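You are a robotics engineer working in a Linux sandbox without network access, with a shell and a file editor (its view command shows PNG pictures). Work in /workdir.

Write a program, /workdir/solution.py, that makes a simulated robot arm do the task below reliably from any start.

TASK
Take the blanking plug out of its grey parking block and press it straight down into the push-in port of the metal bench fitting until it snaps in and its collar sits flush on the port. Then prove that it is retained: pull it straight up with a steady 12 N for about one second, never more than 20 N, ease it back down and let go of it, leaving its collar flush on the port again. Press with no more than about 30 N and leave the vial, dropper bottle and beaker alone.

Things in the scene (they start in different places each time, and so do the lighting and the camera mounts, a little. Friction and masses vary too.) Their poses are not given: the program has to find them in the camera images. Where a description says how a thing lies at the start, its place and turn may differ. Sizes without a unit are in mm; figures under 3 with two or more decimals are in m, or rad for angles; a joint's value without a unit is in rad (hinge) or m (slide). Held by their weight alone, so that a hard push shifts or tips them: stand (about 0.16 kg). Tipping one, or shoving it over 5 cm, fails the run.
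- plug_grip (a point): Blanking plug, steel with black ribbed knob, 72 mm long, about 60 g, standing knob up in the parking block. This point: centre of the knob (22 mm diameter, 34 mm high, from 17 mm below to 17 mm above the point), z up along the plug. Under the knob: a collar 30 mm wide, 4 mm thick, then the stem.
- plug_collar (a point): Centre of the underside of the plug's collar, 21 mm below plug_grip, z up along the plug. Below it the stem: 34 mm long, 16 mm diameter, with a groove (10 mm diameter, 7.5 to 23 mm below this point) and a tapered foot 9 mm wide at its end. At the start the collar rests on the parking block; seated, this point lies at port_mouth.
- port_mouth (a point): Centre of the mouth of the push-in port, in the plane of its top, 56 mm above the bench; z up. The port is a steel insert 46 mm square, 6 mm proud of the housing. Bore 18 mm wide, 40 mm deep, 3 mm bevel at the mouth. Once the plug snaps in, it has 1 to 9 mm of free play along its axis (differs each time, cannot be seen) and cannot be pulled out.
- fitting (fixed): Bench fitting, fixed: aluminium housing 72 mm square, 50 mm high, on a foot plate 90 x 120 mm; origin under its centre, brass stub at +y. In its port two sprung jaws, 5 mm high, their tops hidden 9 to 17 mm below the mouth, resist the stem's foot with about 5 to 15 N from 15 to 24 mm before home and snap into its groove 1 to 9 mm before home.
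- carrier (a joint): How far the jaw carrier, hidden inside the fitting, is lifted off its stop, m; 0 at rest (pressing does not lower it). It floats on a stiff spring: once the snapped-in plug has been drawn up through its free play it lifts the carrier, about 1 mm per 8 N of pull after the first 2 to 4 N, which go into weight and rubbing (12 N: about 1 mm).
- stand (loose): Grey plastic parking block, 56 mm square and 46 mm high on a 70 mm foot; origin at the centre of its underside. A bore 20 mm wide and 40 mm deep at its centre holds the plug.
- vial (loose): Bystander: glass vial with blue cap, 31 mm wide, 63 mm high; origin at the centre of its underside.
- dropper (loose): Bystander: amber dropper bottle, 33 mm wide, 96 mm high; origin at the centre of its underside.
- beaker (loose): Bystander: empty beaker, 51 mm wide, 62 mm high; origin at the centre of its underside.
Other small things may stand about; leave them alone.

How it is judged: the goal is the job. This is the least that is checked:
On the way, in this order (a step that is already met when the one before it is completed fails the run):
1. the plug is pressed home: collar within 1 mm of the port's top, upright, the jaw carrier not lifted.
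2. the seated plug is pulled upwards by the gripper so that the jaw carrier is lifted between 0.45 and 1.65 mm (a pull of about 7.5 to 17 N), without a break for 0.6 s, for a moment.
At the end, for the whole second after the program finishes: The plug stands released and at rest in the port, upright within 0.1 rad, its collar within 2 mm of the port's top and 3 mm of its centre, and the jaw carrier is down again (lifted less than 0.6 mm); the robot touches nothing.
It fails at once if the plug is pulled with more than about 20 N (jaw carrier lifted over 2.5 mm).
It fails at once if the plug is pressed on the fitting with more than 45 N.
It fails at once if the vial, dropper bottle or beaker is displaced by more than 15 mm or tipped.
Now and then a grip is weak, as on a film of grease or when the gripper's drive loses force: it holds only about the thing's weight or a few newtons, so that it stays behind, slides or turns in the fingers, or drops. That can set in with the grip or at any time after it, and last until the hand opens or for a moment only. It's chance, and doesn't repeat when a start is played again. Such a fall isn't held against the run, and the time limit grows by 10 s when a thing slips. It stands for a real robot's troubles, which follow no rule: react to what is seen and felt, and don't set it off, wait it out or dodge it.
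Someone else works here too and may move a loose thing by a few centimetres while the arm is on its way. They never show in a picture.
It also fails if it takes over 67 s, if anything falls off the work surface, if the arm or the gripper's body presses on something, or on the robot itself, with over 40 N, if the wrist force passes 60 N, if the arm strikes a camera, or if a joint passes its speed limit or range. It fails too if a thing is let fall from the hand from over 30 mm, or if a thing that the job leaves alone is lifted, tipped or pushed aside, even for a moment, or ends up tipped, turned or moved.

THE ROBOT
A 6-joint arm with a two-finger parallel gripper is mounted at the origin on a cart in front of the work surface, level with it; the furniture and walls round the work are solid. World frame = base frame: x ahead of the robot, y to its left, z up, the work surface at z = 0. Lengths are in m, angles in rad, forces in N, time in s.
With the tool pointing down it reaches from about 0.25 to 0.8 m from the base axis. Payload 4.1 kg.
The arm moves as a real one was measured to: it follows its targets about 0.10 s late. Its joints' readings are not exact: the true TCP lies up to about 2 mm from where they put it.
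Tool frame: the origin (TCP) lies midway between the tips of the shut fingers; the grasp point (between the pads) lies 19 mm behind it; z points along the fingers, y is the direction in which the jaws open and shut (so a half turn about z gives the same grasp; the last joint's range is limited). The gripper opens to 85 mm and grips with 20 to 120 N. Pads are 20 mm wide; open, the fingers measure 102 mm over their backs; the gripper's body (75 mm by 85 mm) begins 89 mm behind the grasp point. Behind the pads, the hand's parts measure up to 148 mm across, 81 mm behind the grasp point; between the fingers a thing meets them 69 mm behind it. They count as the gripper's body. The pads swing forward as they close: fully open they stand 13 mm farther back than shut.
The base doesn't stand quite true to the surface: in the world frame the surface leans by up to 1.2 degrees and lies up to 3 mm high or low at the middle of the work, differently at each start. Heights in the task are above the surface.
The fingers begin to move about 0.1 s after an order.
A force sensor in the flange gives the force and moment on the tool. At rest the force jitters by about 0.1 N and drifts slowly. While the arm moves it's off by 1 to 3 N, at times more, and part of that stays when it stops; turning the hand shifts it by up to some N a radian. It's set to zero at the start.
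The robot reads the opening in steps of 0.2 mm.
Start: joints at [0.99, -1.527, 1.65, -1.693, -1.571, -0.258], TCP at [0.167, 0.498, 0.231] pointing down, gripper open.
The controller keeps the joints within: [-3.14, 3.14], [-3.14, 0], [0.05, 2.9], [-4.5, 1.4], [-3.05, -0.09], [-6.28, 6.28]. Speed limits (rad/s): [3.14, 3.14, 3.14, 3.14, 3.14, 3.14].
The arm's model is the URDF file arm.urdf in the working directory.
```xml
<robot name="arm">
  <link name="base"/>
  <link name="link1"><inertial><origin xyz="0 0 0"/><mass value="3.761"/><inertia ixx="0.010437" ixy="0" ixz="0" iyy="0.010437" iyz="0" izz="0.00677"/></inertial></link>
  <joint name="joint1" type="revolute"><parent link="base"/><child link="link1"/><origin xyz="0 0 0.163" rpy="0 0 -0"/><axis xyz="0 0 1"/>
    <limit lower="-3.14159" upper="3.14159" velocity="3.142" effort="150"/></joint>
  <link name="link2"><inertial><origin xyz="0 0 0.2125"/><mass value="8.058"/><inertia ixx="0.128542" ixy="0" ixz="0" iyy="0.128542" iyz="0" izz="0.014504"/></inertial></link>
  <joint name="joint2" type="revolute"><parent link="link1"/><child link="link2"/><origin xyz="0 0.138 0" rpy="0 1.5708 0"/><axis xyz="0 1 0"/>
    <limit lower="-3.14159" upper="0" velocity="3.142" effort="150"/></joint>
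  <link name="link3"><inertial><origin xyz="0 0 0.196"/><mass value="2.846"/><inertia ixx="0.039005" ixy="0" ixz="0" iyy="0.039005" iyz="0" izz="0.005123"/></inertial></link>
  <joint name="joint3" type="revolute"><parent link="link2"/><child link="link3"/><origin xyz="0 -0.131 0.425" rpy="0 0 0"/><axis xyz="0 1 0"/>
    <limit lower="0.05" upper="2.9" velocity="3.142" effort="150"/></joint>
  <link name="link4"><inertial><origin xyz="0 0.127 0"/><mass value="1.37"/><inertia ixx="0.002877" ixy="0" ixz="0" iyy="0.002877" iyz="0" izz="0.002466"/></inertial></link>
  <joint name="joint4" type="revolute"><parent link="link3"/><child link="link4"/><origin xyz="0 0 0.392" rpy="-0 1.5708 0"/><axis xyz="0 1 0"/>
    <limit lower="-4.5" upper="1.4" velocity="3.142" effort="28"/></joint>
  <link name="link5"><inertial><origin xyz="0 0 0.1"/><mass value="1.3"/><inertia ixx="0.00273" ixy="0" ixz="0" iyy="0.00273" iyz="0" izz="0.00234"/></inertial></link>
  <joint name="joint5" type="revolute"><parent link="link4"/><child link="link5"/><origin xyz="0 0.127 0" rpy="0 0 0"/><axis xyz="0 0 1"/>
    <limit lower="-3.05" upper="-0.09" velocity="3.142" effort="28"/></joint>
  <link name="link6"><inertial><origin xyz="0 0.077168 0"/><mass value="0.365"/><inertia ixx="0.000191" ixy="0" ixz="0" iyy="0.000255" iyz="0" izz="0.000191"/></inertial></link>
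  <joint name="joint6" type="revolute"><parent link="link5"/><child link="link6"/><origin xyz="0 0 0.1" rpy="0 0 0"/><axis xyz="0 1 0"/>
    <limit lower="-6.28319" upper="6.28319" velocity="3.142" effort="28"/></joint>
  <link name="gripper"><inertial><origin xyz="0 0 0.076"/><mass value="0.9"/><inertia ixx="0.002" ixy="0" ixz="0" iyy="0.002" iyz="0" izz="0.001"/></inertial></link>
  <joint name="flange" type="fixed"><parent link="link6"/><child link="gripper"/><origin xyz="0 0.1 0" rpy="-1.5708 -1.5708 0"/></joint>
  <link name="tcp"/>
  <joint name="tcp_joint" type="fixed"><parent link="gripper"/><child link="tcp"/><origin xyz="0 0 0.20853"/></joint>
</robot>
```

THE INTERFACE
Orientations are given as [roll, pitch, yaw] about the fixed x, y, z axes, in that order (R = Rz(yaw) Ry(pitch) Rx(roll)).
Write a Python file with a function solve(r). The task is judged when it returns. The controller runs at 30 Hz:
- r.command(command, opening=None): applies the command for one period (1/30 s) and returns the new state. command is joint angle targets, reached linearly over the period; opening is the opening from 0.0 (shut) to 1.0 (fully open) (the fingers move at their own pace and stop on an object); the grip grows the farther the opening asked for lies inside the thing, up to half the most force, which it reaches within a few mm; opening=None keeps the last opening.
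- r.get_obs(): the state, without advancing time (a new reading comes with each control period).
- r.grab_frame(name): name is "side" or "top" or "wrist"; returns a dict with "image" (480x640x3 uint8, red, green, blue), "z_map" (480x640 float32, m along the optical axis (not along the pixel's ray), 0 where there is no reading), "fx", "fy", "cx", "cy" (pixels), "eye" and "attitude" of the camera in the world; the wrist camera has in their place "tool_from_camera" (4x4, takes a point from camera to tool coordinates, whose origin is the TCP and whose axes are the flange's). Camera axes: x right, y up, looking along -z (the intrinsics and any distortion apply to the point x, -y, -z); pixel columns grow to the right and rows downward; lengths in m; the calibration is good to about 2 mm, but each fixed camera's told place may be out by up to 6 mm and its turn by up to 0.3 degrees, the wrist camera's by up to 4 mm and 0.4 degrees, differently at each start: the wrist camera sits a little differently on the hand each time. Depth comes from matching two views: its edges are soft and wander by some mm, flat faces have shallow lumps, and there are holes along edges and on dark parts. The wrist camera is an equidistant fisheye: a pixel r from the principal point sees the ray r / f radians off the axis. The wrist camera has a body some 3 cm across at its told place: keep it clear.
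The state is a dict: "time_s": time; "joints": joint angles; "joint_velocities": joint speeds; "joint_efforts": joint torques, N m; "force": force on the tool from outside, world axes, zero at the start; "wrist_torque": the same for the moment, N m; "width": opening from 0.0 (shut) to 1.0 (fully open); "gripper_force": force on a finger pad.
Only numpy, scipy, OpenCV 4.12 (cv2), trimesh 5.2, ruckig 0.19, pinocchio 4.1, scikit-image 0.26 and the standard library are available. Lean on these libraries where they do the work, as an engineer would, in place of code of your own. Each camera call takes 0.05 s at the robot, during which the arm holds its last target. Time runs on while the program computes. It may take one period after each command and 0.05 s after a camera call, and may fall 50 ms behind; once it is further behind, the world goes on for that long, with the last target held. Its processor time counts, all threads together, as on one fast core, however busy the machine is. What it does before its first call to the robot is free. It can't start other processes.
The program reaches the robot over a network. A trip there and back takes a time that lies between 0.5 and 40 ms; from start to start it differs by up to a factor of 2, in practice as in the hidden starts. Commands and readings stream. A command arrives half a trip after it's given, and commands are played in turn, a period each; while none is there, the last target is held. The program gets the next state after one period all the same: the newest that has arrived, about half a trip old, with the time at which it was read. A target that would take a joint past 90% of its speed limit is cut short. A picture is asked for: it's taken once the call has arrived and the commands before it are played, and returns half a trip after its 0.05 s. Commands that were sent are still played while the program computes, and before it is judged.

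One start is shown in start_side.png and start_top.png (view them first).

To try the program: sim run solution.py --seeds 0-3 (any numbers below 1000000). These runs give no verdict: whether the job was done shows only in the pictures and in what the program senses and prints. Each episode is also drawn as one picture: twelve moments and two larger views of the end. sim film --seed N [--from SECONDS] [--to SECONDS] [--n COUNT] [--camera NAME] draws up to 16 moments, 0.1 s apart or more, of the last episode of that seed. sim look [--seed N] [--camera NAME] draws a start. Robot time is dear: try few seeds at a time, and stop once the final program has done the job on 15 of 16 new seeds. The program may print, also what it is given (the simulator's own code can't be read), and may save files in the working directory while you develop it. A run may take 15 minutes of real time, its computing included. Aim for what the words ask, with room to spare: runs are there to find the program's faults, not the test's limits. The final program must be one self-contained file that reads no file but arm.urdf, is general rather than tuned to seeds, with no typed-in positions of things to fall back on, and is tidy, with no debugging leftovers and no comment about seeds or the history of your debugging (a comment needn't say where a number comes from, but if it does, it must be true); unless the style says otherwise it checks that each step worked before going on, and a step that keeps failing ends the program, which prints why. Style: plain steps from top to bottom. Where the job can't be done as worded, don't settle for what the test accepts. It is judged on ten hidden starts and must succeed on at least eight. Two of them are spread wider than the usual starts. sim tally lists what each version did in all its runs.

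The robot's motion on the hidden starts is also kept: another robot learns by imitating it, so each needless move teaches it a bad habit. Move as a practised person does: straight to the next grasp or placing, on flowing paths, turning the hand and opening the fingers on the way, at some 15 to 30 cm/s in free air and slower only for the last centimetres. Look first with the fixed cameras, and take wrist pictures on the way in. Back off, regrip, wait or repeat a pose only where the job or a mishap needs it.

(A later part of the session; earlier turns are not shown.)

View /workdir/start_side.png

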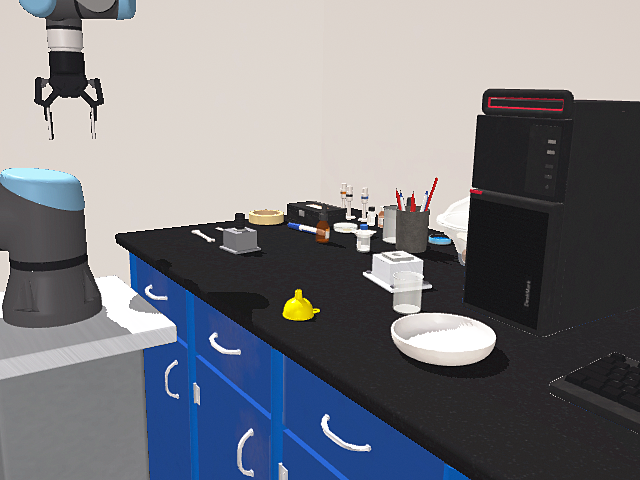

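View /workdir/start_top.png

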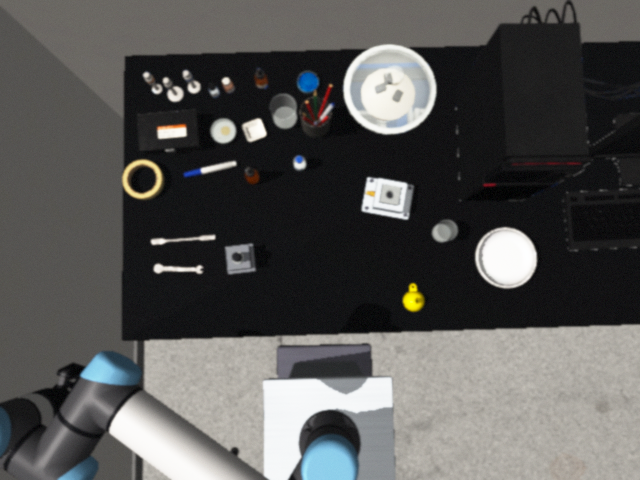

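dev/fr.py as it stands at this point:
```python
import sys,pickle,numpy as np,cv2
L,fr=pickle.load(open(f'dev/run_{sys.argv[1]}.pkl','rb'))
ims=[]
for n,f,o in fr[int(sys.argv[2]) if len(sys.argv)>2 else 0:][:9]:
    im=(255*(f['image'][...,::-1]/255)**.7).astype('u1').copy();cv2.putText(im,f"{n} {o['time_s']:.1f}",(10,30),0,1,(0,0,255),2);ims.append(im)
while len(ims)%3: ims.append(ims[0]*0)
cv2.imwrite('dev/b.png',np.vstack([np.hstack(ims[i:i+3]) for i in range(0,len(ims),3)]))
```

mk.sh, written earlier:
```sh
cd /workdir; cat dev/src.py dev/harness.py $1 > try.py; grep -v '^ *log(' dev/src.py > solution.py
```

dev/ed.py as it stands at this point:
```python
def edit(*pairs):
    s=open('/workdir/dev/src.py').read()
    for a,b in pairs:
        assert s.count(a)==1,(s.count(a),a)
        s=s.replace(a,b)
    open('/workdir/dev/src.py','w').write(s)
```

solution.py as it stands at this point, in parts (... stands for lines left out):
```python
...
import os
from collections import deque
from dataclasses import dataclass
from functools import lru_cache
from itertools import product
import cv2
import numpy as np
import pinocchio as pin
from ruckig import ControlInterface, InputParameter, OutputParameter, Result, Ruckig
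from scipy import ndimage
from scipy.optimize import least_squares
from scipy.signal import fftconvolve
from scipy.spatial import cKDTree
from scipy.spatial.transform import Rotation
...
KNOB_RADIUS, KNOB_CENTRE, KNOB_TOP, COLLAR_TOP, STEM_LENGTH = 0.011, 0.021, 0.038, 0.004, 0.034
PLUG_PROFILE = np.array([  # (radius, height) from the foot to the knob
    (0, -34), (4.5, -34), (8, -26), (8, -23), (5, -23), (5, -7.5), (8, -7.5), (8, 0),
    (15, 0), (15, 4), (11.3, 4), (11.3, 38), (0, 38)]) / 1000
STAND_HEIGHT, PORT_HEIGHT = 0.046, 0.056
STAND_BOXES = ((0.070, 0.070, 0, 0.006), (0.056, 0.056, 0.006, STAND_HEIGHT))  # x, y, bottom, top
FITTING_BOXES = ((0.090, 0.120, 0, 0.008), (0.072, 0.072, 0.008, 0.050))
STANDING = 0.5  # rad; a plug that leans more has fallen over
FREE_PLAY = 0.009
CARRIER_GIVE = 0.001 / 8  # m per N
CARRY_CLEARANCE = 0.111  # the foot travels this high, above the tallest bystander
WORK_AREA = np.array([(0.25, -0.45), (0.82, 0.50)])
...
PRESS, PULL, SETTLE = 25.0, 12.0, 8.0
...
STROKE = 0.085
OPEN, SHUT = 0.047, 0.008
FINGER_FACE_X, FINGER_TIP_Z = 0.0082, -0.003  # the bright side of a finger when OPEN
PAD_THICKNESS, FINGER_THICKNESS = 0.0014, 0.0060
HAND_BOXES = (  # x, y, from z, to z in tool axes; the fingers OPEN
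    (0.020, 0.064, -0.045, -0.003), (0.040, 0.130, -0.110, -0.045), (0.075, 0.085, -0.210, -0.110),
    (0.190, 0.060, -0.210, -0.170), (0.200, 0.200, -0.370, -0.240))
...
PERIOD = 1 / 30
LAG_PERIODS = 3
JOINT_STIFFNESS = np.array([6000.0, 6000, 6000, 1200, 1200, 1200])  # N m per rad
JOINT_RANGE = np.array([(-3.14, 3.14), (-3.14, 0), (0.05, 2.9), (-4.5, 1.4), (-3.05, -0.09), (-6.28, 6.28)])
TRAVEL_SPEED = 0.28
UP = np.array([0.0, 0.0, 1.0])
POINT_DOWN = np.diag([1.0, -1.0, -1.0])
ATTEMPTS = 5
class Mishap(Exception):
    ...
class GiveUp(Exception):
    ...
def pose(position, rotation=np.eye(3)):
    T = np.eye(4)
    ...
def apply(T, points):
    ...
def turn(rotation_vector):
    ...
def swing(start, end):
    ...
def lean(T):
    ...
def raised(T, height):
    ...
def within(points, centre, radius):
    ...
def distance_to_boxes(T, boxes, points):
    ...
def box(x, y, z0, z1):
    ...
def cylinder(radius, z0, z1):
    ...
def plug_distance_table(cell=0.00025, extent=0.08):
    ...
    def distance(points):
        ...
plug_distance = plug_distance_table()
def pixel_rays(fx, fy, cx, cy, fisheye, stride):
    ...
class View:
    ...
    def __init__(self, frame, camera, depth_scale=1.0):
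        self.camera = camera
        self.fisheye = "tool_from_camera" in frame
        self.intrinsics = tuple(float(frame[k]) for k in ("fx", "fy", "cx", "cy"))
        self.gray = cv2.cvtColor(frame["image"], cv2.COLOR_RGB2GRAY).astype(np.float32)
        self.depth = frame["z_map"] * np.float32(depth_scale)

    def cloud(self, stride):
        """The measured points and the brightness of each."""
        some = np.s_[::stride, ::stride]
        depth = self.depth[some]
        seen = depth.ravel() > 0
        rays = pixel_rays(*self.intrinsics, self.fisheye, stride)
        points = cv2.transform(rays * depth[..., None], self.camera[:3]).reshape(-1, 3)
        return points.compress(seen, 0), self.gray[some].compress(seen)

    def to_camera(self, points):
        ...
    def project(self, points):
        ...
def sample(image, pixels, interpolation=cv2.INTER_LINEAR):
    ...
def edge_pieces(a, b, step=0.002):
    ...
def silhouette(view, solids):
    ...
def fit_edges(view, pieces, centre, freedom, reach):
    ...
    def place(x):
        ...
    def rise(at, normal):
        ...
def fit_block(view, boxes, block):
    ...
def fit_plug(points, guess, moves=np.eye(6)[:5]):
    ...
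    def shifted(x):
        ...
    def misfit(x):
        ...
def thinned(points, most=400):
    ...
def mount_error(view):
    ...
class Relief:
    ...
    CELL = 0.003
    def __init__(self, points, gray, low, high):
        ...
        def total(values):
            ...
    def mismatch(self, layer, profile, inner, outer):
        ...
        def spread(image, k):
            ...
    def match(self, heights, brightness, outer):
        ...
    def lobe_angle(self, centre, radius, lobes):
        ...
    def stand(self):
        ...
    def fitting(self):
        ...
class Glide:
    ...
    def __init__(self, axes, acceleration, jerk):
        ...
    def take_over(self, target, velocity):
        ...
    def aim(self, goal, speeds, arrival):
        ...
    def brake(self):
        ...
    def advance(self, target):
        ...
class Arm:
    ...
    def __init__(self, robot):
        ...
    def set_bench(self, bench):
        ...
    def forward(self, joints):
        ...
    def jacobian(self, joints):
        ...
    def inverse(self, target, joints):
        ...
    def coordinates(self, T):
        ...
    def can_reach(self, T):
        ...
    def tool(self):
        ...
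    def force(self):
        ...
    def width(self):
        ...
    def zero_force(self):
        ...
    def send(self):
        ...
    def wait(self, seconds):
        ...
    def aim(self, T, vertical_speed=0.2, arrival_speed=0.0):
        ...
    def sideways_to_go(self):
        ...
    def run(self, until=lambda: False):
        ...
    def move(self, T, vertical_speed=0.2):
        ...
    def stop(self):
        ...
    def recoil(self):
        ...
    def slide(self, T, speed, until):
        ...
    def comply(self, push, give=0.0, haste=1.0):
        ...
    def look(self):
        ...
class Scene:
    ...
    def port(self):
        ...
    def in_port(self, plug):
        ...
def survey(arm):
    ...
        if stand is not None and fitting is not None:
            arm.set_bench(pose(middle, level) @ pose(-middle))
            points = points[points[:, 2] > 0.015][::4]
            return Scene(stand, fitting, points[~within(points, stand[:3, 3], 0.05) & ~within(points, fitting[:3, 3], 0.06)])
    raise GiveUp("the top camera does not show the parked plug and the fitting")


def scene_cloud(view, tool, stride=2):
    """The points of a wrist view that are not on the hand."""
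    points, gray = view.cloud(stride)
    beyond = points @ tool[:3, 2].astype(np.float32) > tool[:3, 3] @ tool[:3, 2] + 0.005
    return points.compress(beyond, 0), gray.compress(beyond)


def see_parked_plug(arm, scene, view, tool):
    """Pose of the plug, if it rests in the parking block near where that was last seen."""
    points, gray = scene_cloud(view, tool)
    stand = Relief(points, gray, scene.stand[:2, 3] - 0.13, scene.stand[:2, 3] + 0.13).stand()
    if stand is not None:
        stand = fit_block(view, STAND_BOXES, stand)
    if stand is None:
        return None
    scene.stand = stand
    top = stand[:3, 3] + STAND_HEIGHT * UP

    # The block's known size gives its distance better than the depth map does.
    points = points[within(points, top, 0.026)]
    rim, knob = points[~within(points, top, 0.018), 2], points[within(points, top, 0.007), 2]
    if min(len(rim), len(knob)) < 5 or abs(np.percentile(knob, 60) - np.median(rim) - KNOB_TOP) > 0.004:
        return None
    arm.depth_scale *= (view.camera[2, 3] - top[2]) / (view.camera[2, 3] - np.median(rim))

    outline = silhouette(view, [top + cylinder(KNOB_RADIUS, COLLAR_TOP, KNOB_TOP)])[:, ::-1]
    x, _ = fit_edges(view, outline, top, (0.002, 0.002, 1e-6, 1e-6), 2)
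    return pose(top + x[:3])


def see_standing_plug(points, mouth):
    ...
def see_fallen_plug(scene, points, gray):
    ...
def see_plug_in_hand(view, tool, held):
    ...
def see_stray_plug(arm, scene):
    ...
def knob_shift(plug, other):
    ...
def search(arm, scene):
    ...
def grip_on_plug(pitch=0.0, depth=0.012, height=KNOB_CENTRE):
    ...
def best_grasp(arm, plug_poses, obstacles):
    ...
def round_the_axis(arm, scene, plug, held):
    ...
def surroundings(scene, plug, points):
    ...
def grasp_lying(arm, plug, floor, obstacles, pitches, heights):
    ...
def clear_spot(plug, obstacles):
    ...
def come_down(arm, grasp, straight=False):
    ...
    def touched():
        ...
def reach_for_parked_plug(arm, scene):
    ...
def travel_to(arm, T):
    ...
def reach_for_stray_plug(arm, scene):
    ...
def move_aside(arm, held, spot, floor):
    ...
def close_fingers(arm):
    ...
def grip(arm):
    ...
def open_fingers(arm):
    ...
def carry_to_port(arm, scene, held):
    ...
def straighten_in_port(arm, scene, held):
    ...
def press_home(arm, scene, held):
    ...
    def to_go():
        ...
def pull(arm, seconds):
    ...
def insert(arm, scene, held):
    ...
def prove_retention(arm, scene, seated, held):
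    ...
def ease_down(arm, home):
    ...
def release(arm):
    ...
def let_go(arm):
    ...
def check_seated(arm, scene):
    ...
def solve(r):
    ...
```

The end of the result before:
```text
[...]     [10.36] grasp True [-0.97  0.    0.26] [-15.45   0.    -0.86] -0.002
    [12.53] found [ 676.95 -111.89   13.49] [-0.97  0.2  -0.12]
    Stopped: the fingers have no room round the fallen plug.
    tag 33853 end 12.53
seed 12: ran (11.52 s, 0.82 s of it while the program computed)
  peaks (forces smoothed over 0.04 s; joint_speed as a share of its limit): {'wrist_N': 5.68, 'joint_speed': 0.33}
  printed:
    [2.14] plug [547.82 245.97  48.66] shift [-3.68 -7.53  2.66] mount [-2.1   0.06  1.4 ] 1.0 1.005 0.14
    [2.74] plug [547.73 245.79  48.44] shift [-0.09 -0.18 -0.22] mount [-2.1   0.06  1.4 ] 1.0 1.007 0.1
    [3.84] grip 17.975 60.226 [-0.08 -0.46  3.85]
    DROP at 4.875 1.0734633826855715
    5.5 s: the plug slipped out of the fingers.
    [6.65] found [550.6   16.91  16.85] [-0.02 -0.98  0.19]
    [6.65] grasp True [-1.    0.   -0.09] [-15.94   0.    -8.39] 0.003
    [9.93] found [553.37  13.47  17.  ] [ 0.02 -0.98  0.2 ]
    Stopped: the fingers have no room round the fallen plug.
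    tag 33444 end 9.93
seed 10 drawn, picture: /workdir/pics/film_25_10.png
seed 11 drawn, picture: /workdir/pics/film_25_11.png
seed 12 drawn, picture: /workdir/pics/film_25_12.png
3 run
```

```bash
cd /workdir; cat > dev/dbg.py <<'E'
import sys,pickle,numpy as np,cv2
sys.path.insert(0,'/workdir')
import importlib;m=importlib.import_module('try')
rows=[]
for tag in sys.argv[1:]:
    L,fr=pickle.load(open(f'dev/run_{tag}.pkl','rb'))
    class R:
        i=0;j=0;t=0;o=L[0][2]
        def get_obs(s):return s.o
        def command(s,q,op=None):
            s.o=L[min(s.i,len(L)-1)][2];s.i+=1;s.t=s.o['time_s'];return s.o
        def grab_frame(s,n):
            _,f,s.o=fr[s.j];s.j+=1;return f
    r=R();m._R=r;ims=[]
    orig=getattr(m,'_sur',m.surroundings);m._sur=orig
    def sur(scene,plug,points):
        fl,ob=orig(scene,plug,points)
        im=np.zeros((400,400,3),'u1');c=plug[:3,3]
        px=lambda p:(int(200-(p[1]-c[1])*2000),int(200-(p[0]-c[0])*2000))
        for p in ob[np.argsort(ob[:,2])]:
            col=cv2.applyColorMap(np.uint8([[np.clip((p[2]-fl)/.06*255,0,255)]]),cv2.COLORMAP_TURBO)[0,0];cv2.circle(im,px(p),2,col.tolist(),-1)
        cv2.line(im,px(m.apply(plug,-.034*m.UP)),px(c),(255,255,255),6);cv2.line(im,px(m.apply(plug,.038*m.UP)),px(c),(120,120,120),20)
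        ims.append(np.vstack([im,cv2.resize((255*(fr[r.j-1][1]['image'][100:400,170:470,::-1]/255)**.7).astype('u1'),(400,400))]))
        return fl,ob
    m.surroundings=sur
    try:m._solve(r)
    except IndexError: print('out of frames')
    rows+=ims[:1]+ims[-1:]
cv2.imwrite('dev/a.png',np.hstack(rows))
E
python3 dev/dbg.py 37995 33853 33444 >/dev/null
```

View /workdir/dev/a.png

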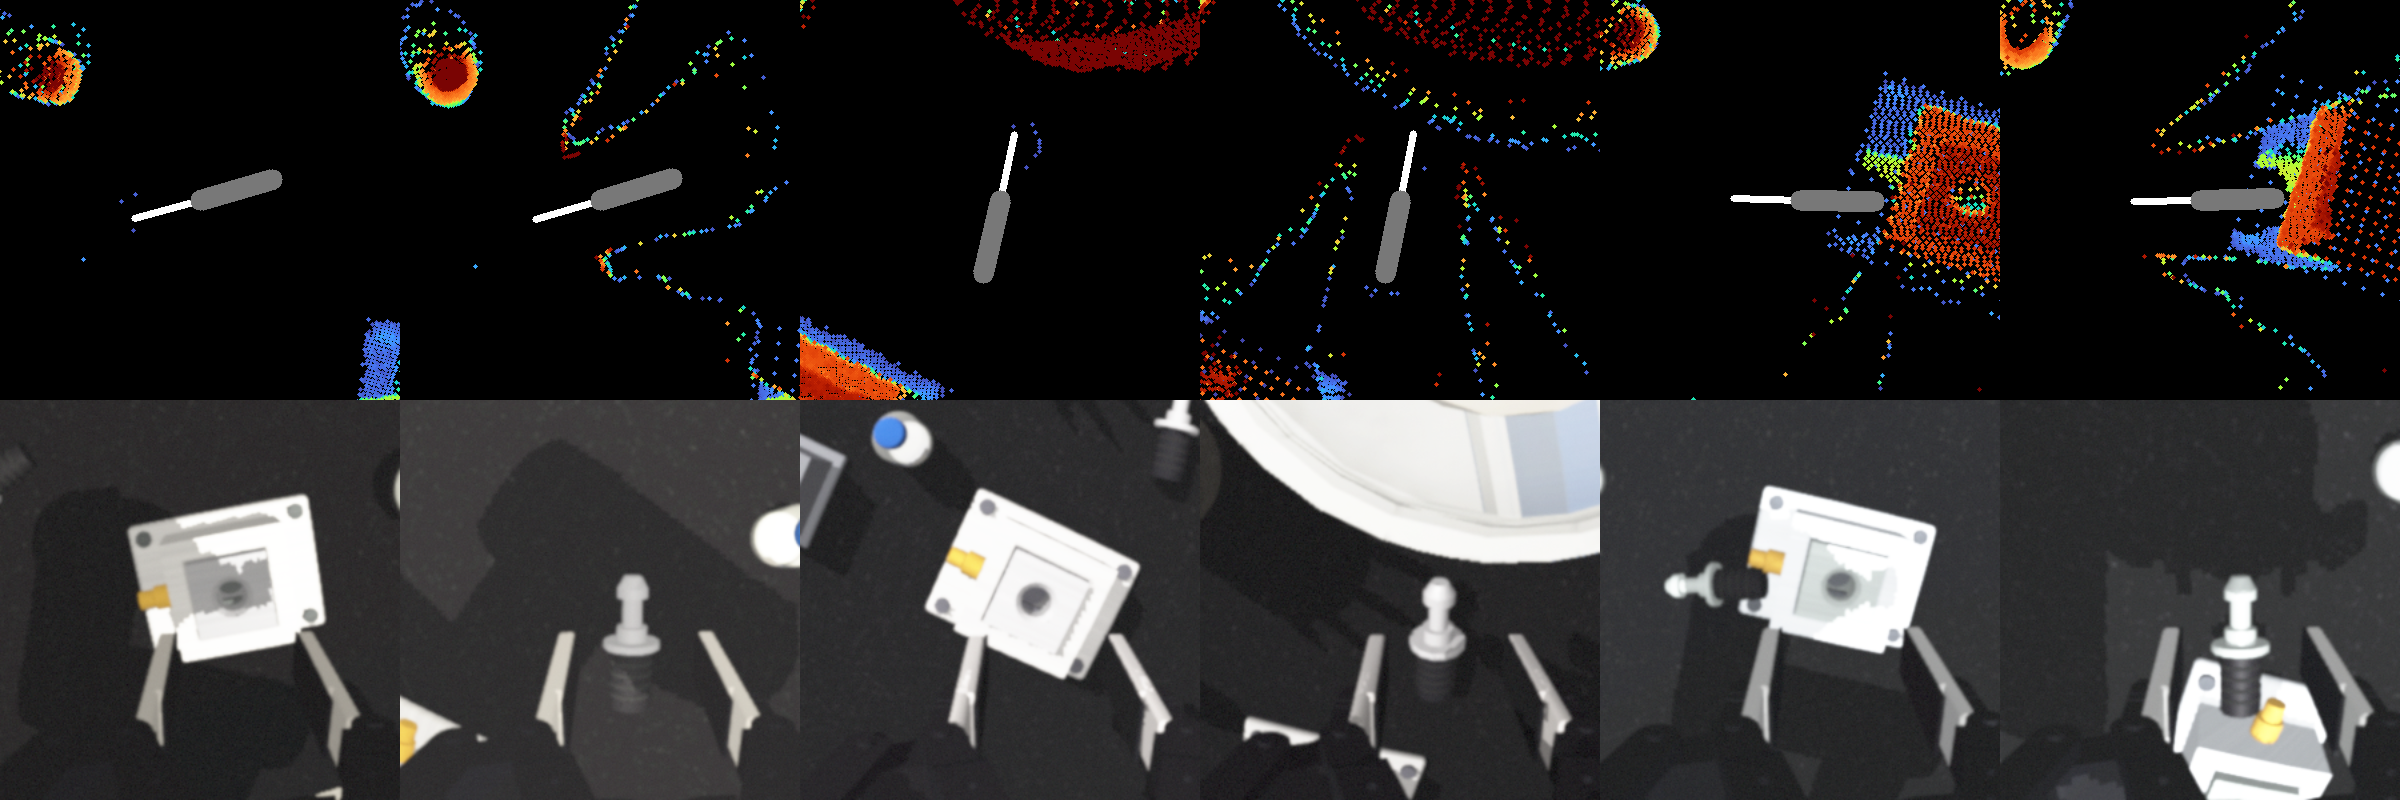

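```bash
cd /workdir; cat > dev/e4.py <<'E'
from ed import edit
s=open('/workdir/dev/src.py').read()
def between(a,b):
    return s[s.index(a):s.index(b)] if b else s[s.index(a):]
edit(
('''    def cloud(self, stride):
        """The measured points and the brightness of each."""''','''    def cloud(self, stride, beyond=0.0):
        """The measured points and the brightness of each, leaving out nearer things and their soft edges."""'''),
('''        seen = depth.ravel() > 0
''','''        nearer = cv2.dilate(((depth > 0) & (depth < beyond)).astype(np.uint8), np.ones((5, 5), np.uint8))
        seen = ((depth > 0) & (nearer == 0)).ravel()
'''),
(between("def scene_cloud","def see_parked_plug"),'''def scene_cloud(view, tool):
    """The points of a wrist view that lie beyond the hand."""
    return view.cloud(2, beyond=0.002 - view.to_camera(tool[:3, 3])[2])


'''))
E
(cd dev; python3 e4.py); sh dev/mk.sh dev/drop.py; sim run try.py --seeds 10-12
```

```text
seed 10: ran (40.39 s, 1.97 s of it while the program computed)
  peaks (forces smoothed over 0.04 s; joint_speed as a share of its limit): {'wrist_N': 23.26, 'joint_speed': 0.42}
  printed:
    [2.24] plug [563.62 234.4   49.25] shift [-2.88 -1.1   3.25] mount [ 1.2   2.29 -2.68] 1.0 0.996 0.14
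    [2.83] plug [563.17 234.01  47.19] shift [-0.45 -0.39 -2.06] mount [ 1.2   2.29 -2.68] 1.0 1.001 0.101
    [3.97] grip 18.189 60.267 [-0.46 -0.13  4.34]
    DROP at 5.6333 1.731123919542406
    [6.23] fitting [ 462.83 -147.7     2.17] [-1.67 -2.2   2.17]
    6.3 s: the plug slipped out of the fingers.
    [7.99] found [569.31  -4.81  17.52] [ 0.44 -0.89 -0.11]
    [7.99] grasp False [-0.91  0.   -0.42] [19.03 -0.    3.87] 0.003
    [11.85] found [572.18  -8.43  15.99] [ 0.44 -0.89 -0.11]
    [11.85] grasp True [-1.    0.   -0.09] [ 1.99 -0.   -9.83] 0.001
    [14.09] found [572.91  -9.58  16.8 ] [ 0.42 -0.9  -0.11]
    [14.09] grasp False [-0.91  0.   -0.42] [19.03 -0.    3.87] 0.002
    [16.37] found [572.05  -8.43  16.24] [ 0.43 -0.9  -0.11]
    [16.37] grasp False [-0.91  0.   -0.42] [19.03 -0.    3.87] 0.001
    [19.10] grip 16.691 61.124 [-0.55 -0.19  3.75]
    [21.83] fitting [ 460.98 -148.75    3.33] [-2.19 -1.64  0.1 ]
    [21.83] inhand [-0.43  0.   -0.13] 0.004 0.983 302
    [25.73] short 0.104 [ 0.51  2.96 21.29]
    [27.37] pulled [  1.09  -0.97 -11.78]
    29.4 s: the plug is not seen in the port.
    [31.37] found [ 465.47 -148.56   58.13] [-0.03  0.04  1.  ]
    [32.86] found [ 463.08 -147.05   58.98] [-0.02 -0.02  1.  ]
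    [35.30] grip 18.189 60.06 [-0.14  0.01  5.77]
    [35.57] short -0.208 [-3.76  1.94 23.95]
    [37.13] pulled [  1.4   -1.32 -11.75]
    [39.03] check -0.025 0.05 [ 0.2   0.4  -0.28]
    The plug is seated and held a pull of 12 N.
    tag 37995 end 39.03
seed 11: ran (9.58 s, 0.68 s of it while the program computed)
  peaks (forces smoothed over 0.04 s; joint_speed as a share of its limit): {'wrist_N': 5.22, 'joint_speed': 0.18}
  printed:
    [2.63] plug [651.18 154.74  45.46] shift [ 6.68 -2.76 -0.54] mount [ 2.09 -1.5  -1.91] 1.0 0.998 0.14
    [3.27] plug [649.89 156.25  44.7 ] shift [-1.3   1.51 -0.76] mount [ 2.09 -1.5  -1.91] 1.0 1.0 0.098
    [4.40] grip 17.975 60.39 [ 0.18 -0.06  3.52]
    DROP at 5.5333 1.1882010604916942
    [5.97] fitting [570.24 -14.     0.22] [ 3.74 -0.5   0.22]
    [5.97] inhand [ 28.94   0.   -20.3 ] 0.129 0.781 32
    6.2 s: the plug slipped out of the fingers.
    [7.92] found [751.62 -47.04  13.02] [-0.65 -0.75 -0.11]
    Stopped: the fingers have no room round the fallen plug.
    tag 33853 end 7.92
seed 12: ran (43.23 s, 3.02 s of it while the program computed)
  peaks (forces smoothed over 0.04 s; joint_speed as a share of its limit): {'wrist_N': 20.79, 'joint_speed': 0.43}
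  printed:
    [2.20] plug [547.83 245.96  48.63] shift [-3.67 -7.54  2.63] mount [-2.1   0.06  1.43] 1.0 1.005 0.14
    [2.80] plug [547.71 245.81  48.35] shift [-0.12 -0.16 -0.28] mount [-2.1   0.06  1.43] 1.0 1.007 0.1
    [3.90] grip 17.975 60.217 [-0.22 -0.43  4.21]
    DROP at 4.9333 1.0734633826855715
    5.6 s: the plug slipped out of the fingers.
    [7.44] found [562.1   28.12  16.71] [ 0.02 -1.    0.1 ]
    [7.44] grasp True [-1.    0.   -0.09] [ 1.99 -0.   -9.83] 0.003
    [10.80] found [564.04  23.98  16.8 ] [ 0.03 -0.99  0.1 ]
    [10.80] grasp True [-1.    0.   -0.09] [-15.94   0.   -11.39] 0.002
    [13.02] found [564.39  24.27  16.72] [ 0.02 -0.99  0.11]
    [13.02] grasp False [-0.91  0.   -0.42] [19.03 -0.    5.87] 0.002
    [15.26] found [564.09  24.89  15.83] [ 0.02 -0.99  0.11]
    [15.26] grasp True [-1.    0.   -0.09] [ 1.99 -0.   -9.83] 0.002
    [17.46] found [564.26  24.29  16.8 ] [ 0.01 -0.99  0.1 ]
    [17.46] grasp True [-1.    0.   -0.09] [ 1.99 -0.   -9.83] 0.002
    [24.78] found [479.62  96.21  17.15] [ 0.03 -0.99 -0.11]
    [24.78] grasp False [-0.91  0.   -0.42] [19.03 -0.    3.87] 0.003
    [27.22] found [479.52  96.66  16.2 ] [ 0.01 -0.99 -0.12]
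    [27.22] grasp False [-0.82  0.   -0.57] [17.2  -0.    9.05] 0.001
    [29.26] found [479.29  96.55  15.79] [ 0.02 -0.99 -0.12]
    [29.26] grasp False [-0.82  0.   -0.57] [17.2  -0.    9.05] 0.001
    [31.82] grip 16.691 61.133 [-0.63 -0.45  4.01]
    [34.32] fitting [550.56 -68.89   2.82] [-4.98  5.11  1.9 ]
    [34.32] inhand [-0.11  0.   -0.74] 0.001 0.97 297
    [37.72] short 0.287 [ 3.29  1.5  21.69]
    [39.58] pulled [  0.66  -1.17 -12.31]
    [41.82] check -0.539 0.021 [0.85 0.33 0.14]
    The plug is seated and held a pull of 12 N.
    tag 33444 end 41.82
seed 10 drawn, picture: /workdir/pics/film_28_10.png
seed 11 drawn, picture: /workdir/pics/film_28_11.png
seed 12 drawn, picture: /workdir/pics/film_28_12.png
3 run
```

View /workdir/pics/film_28_12.png

```bash
cd /workdir; python3 dev/fr.py 37995 6
```

View /workdir/dev/b.png

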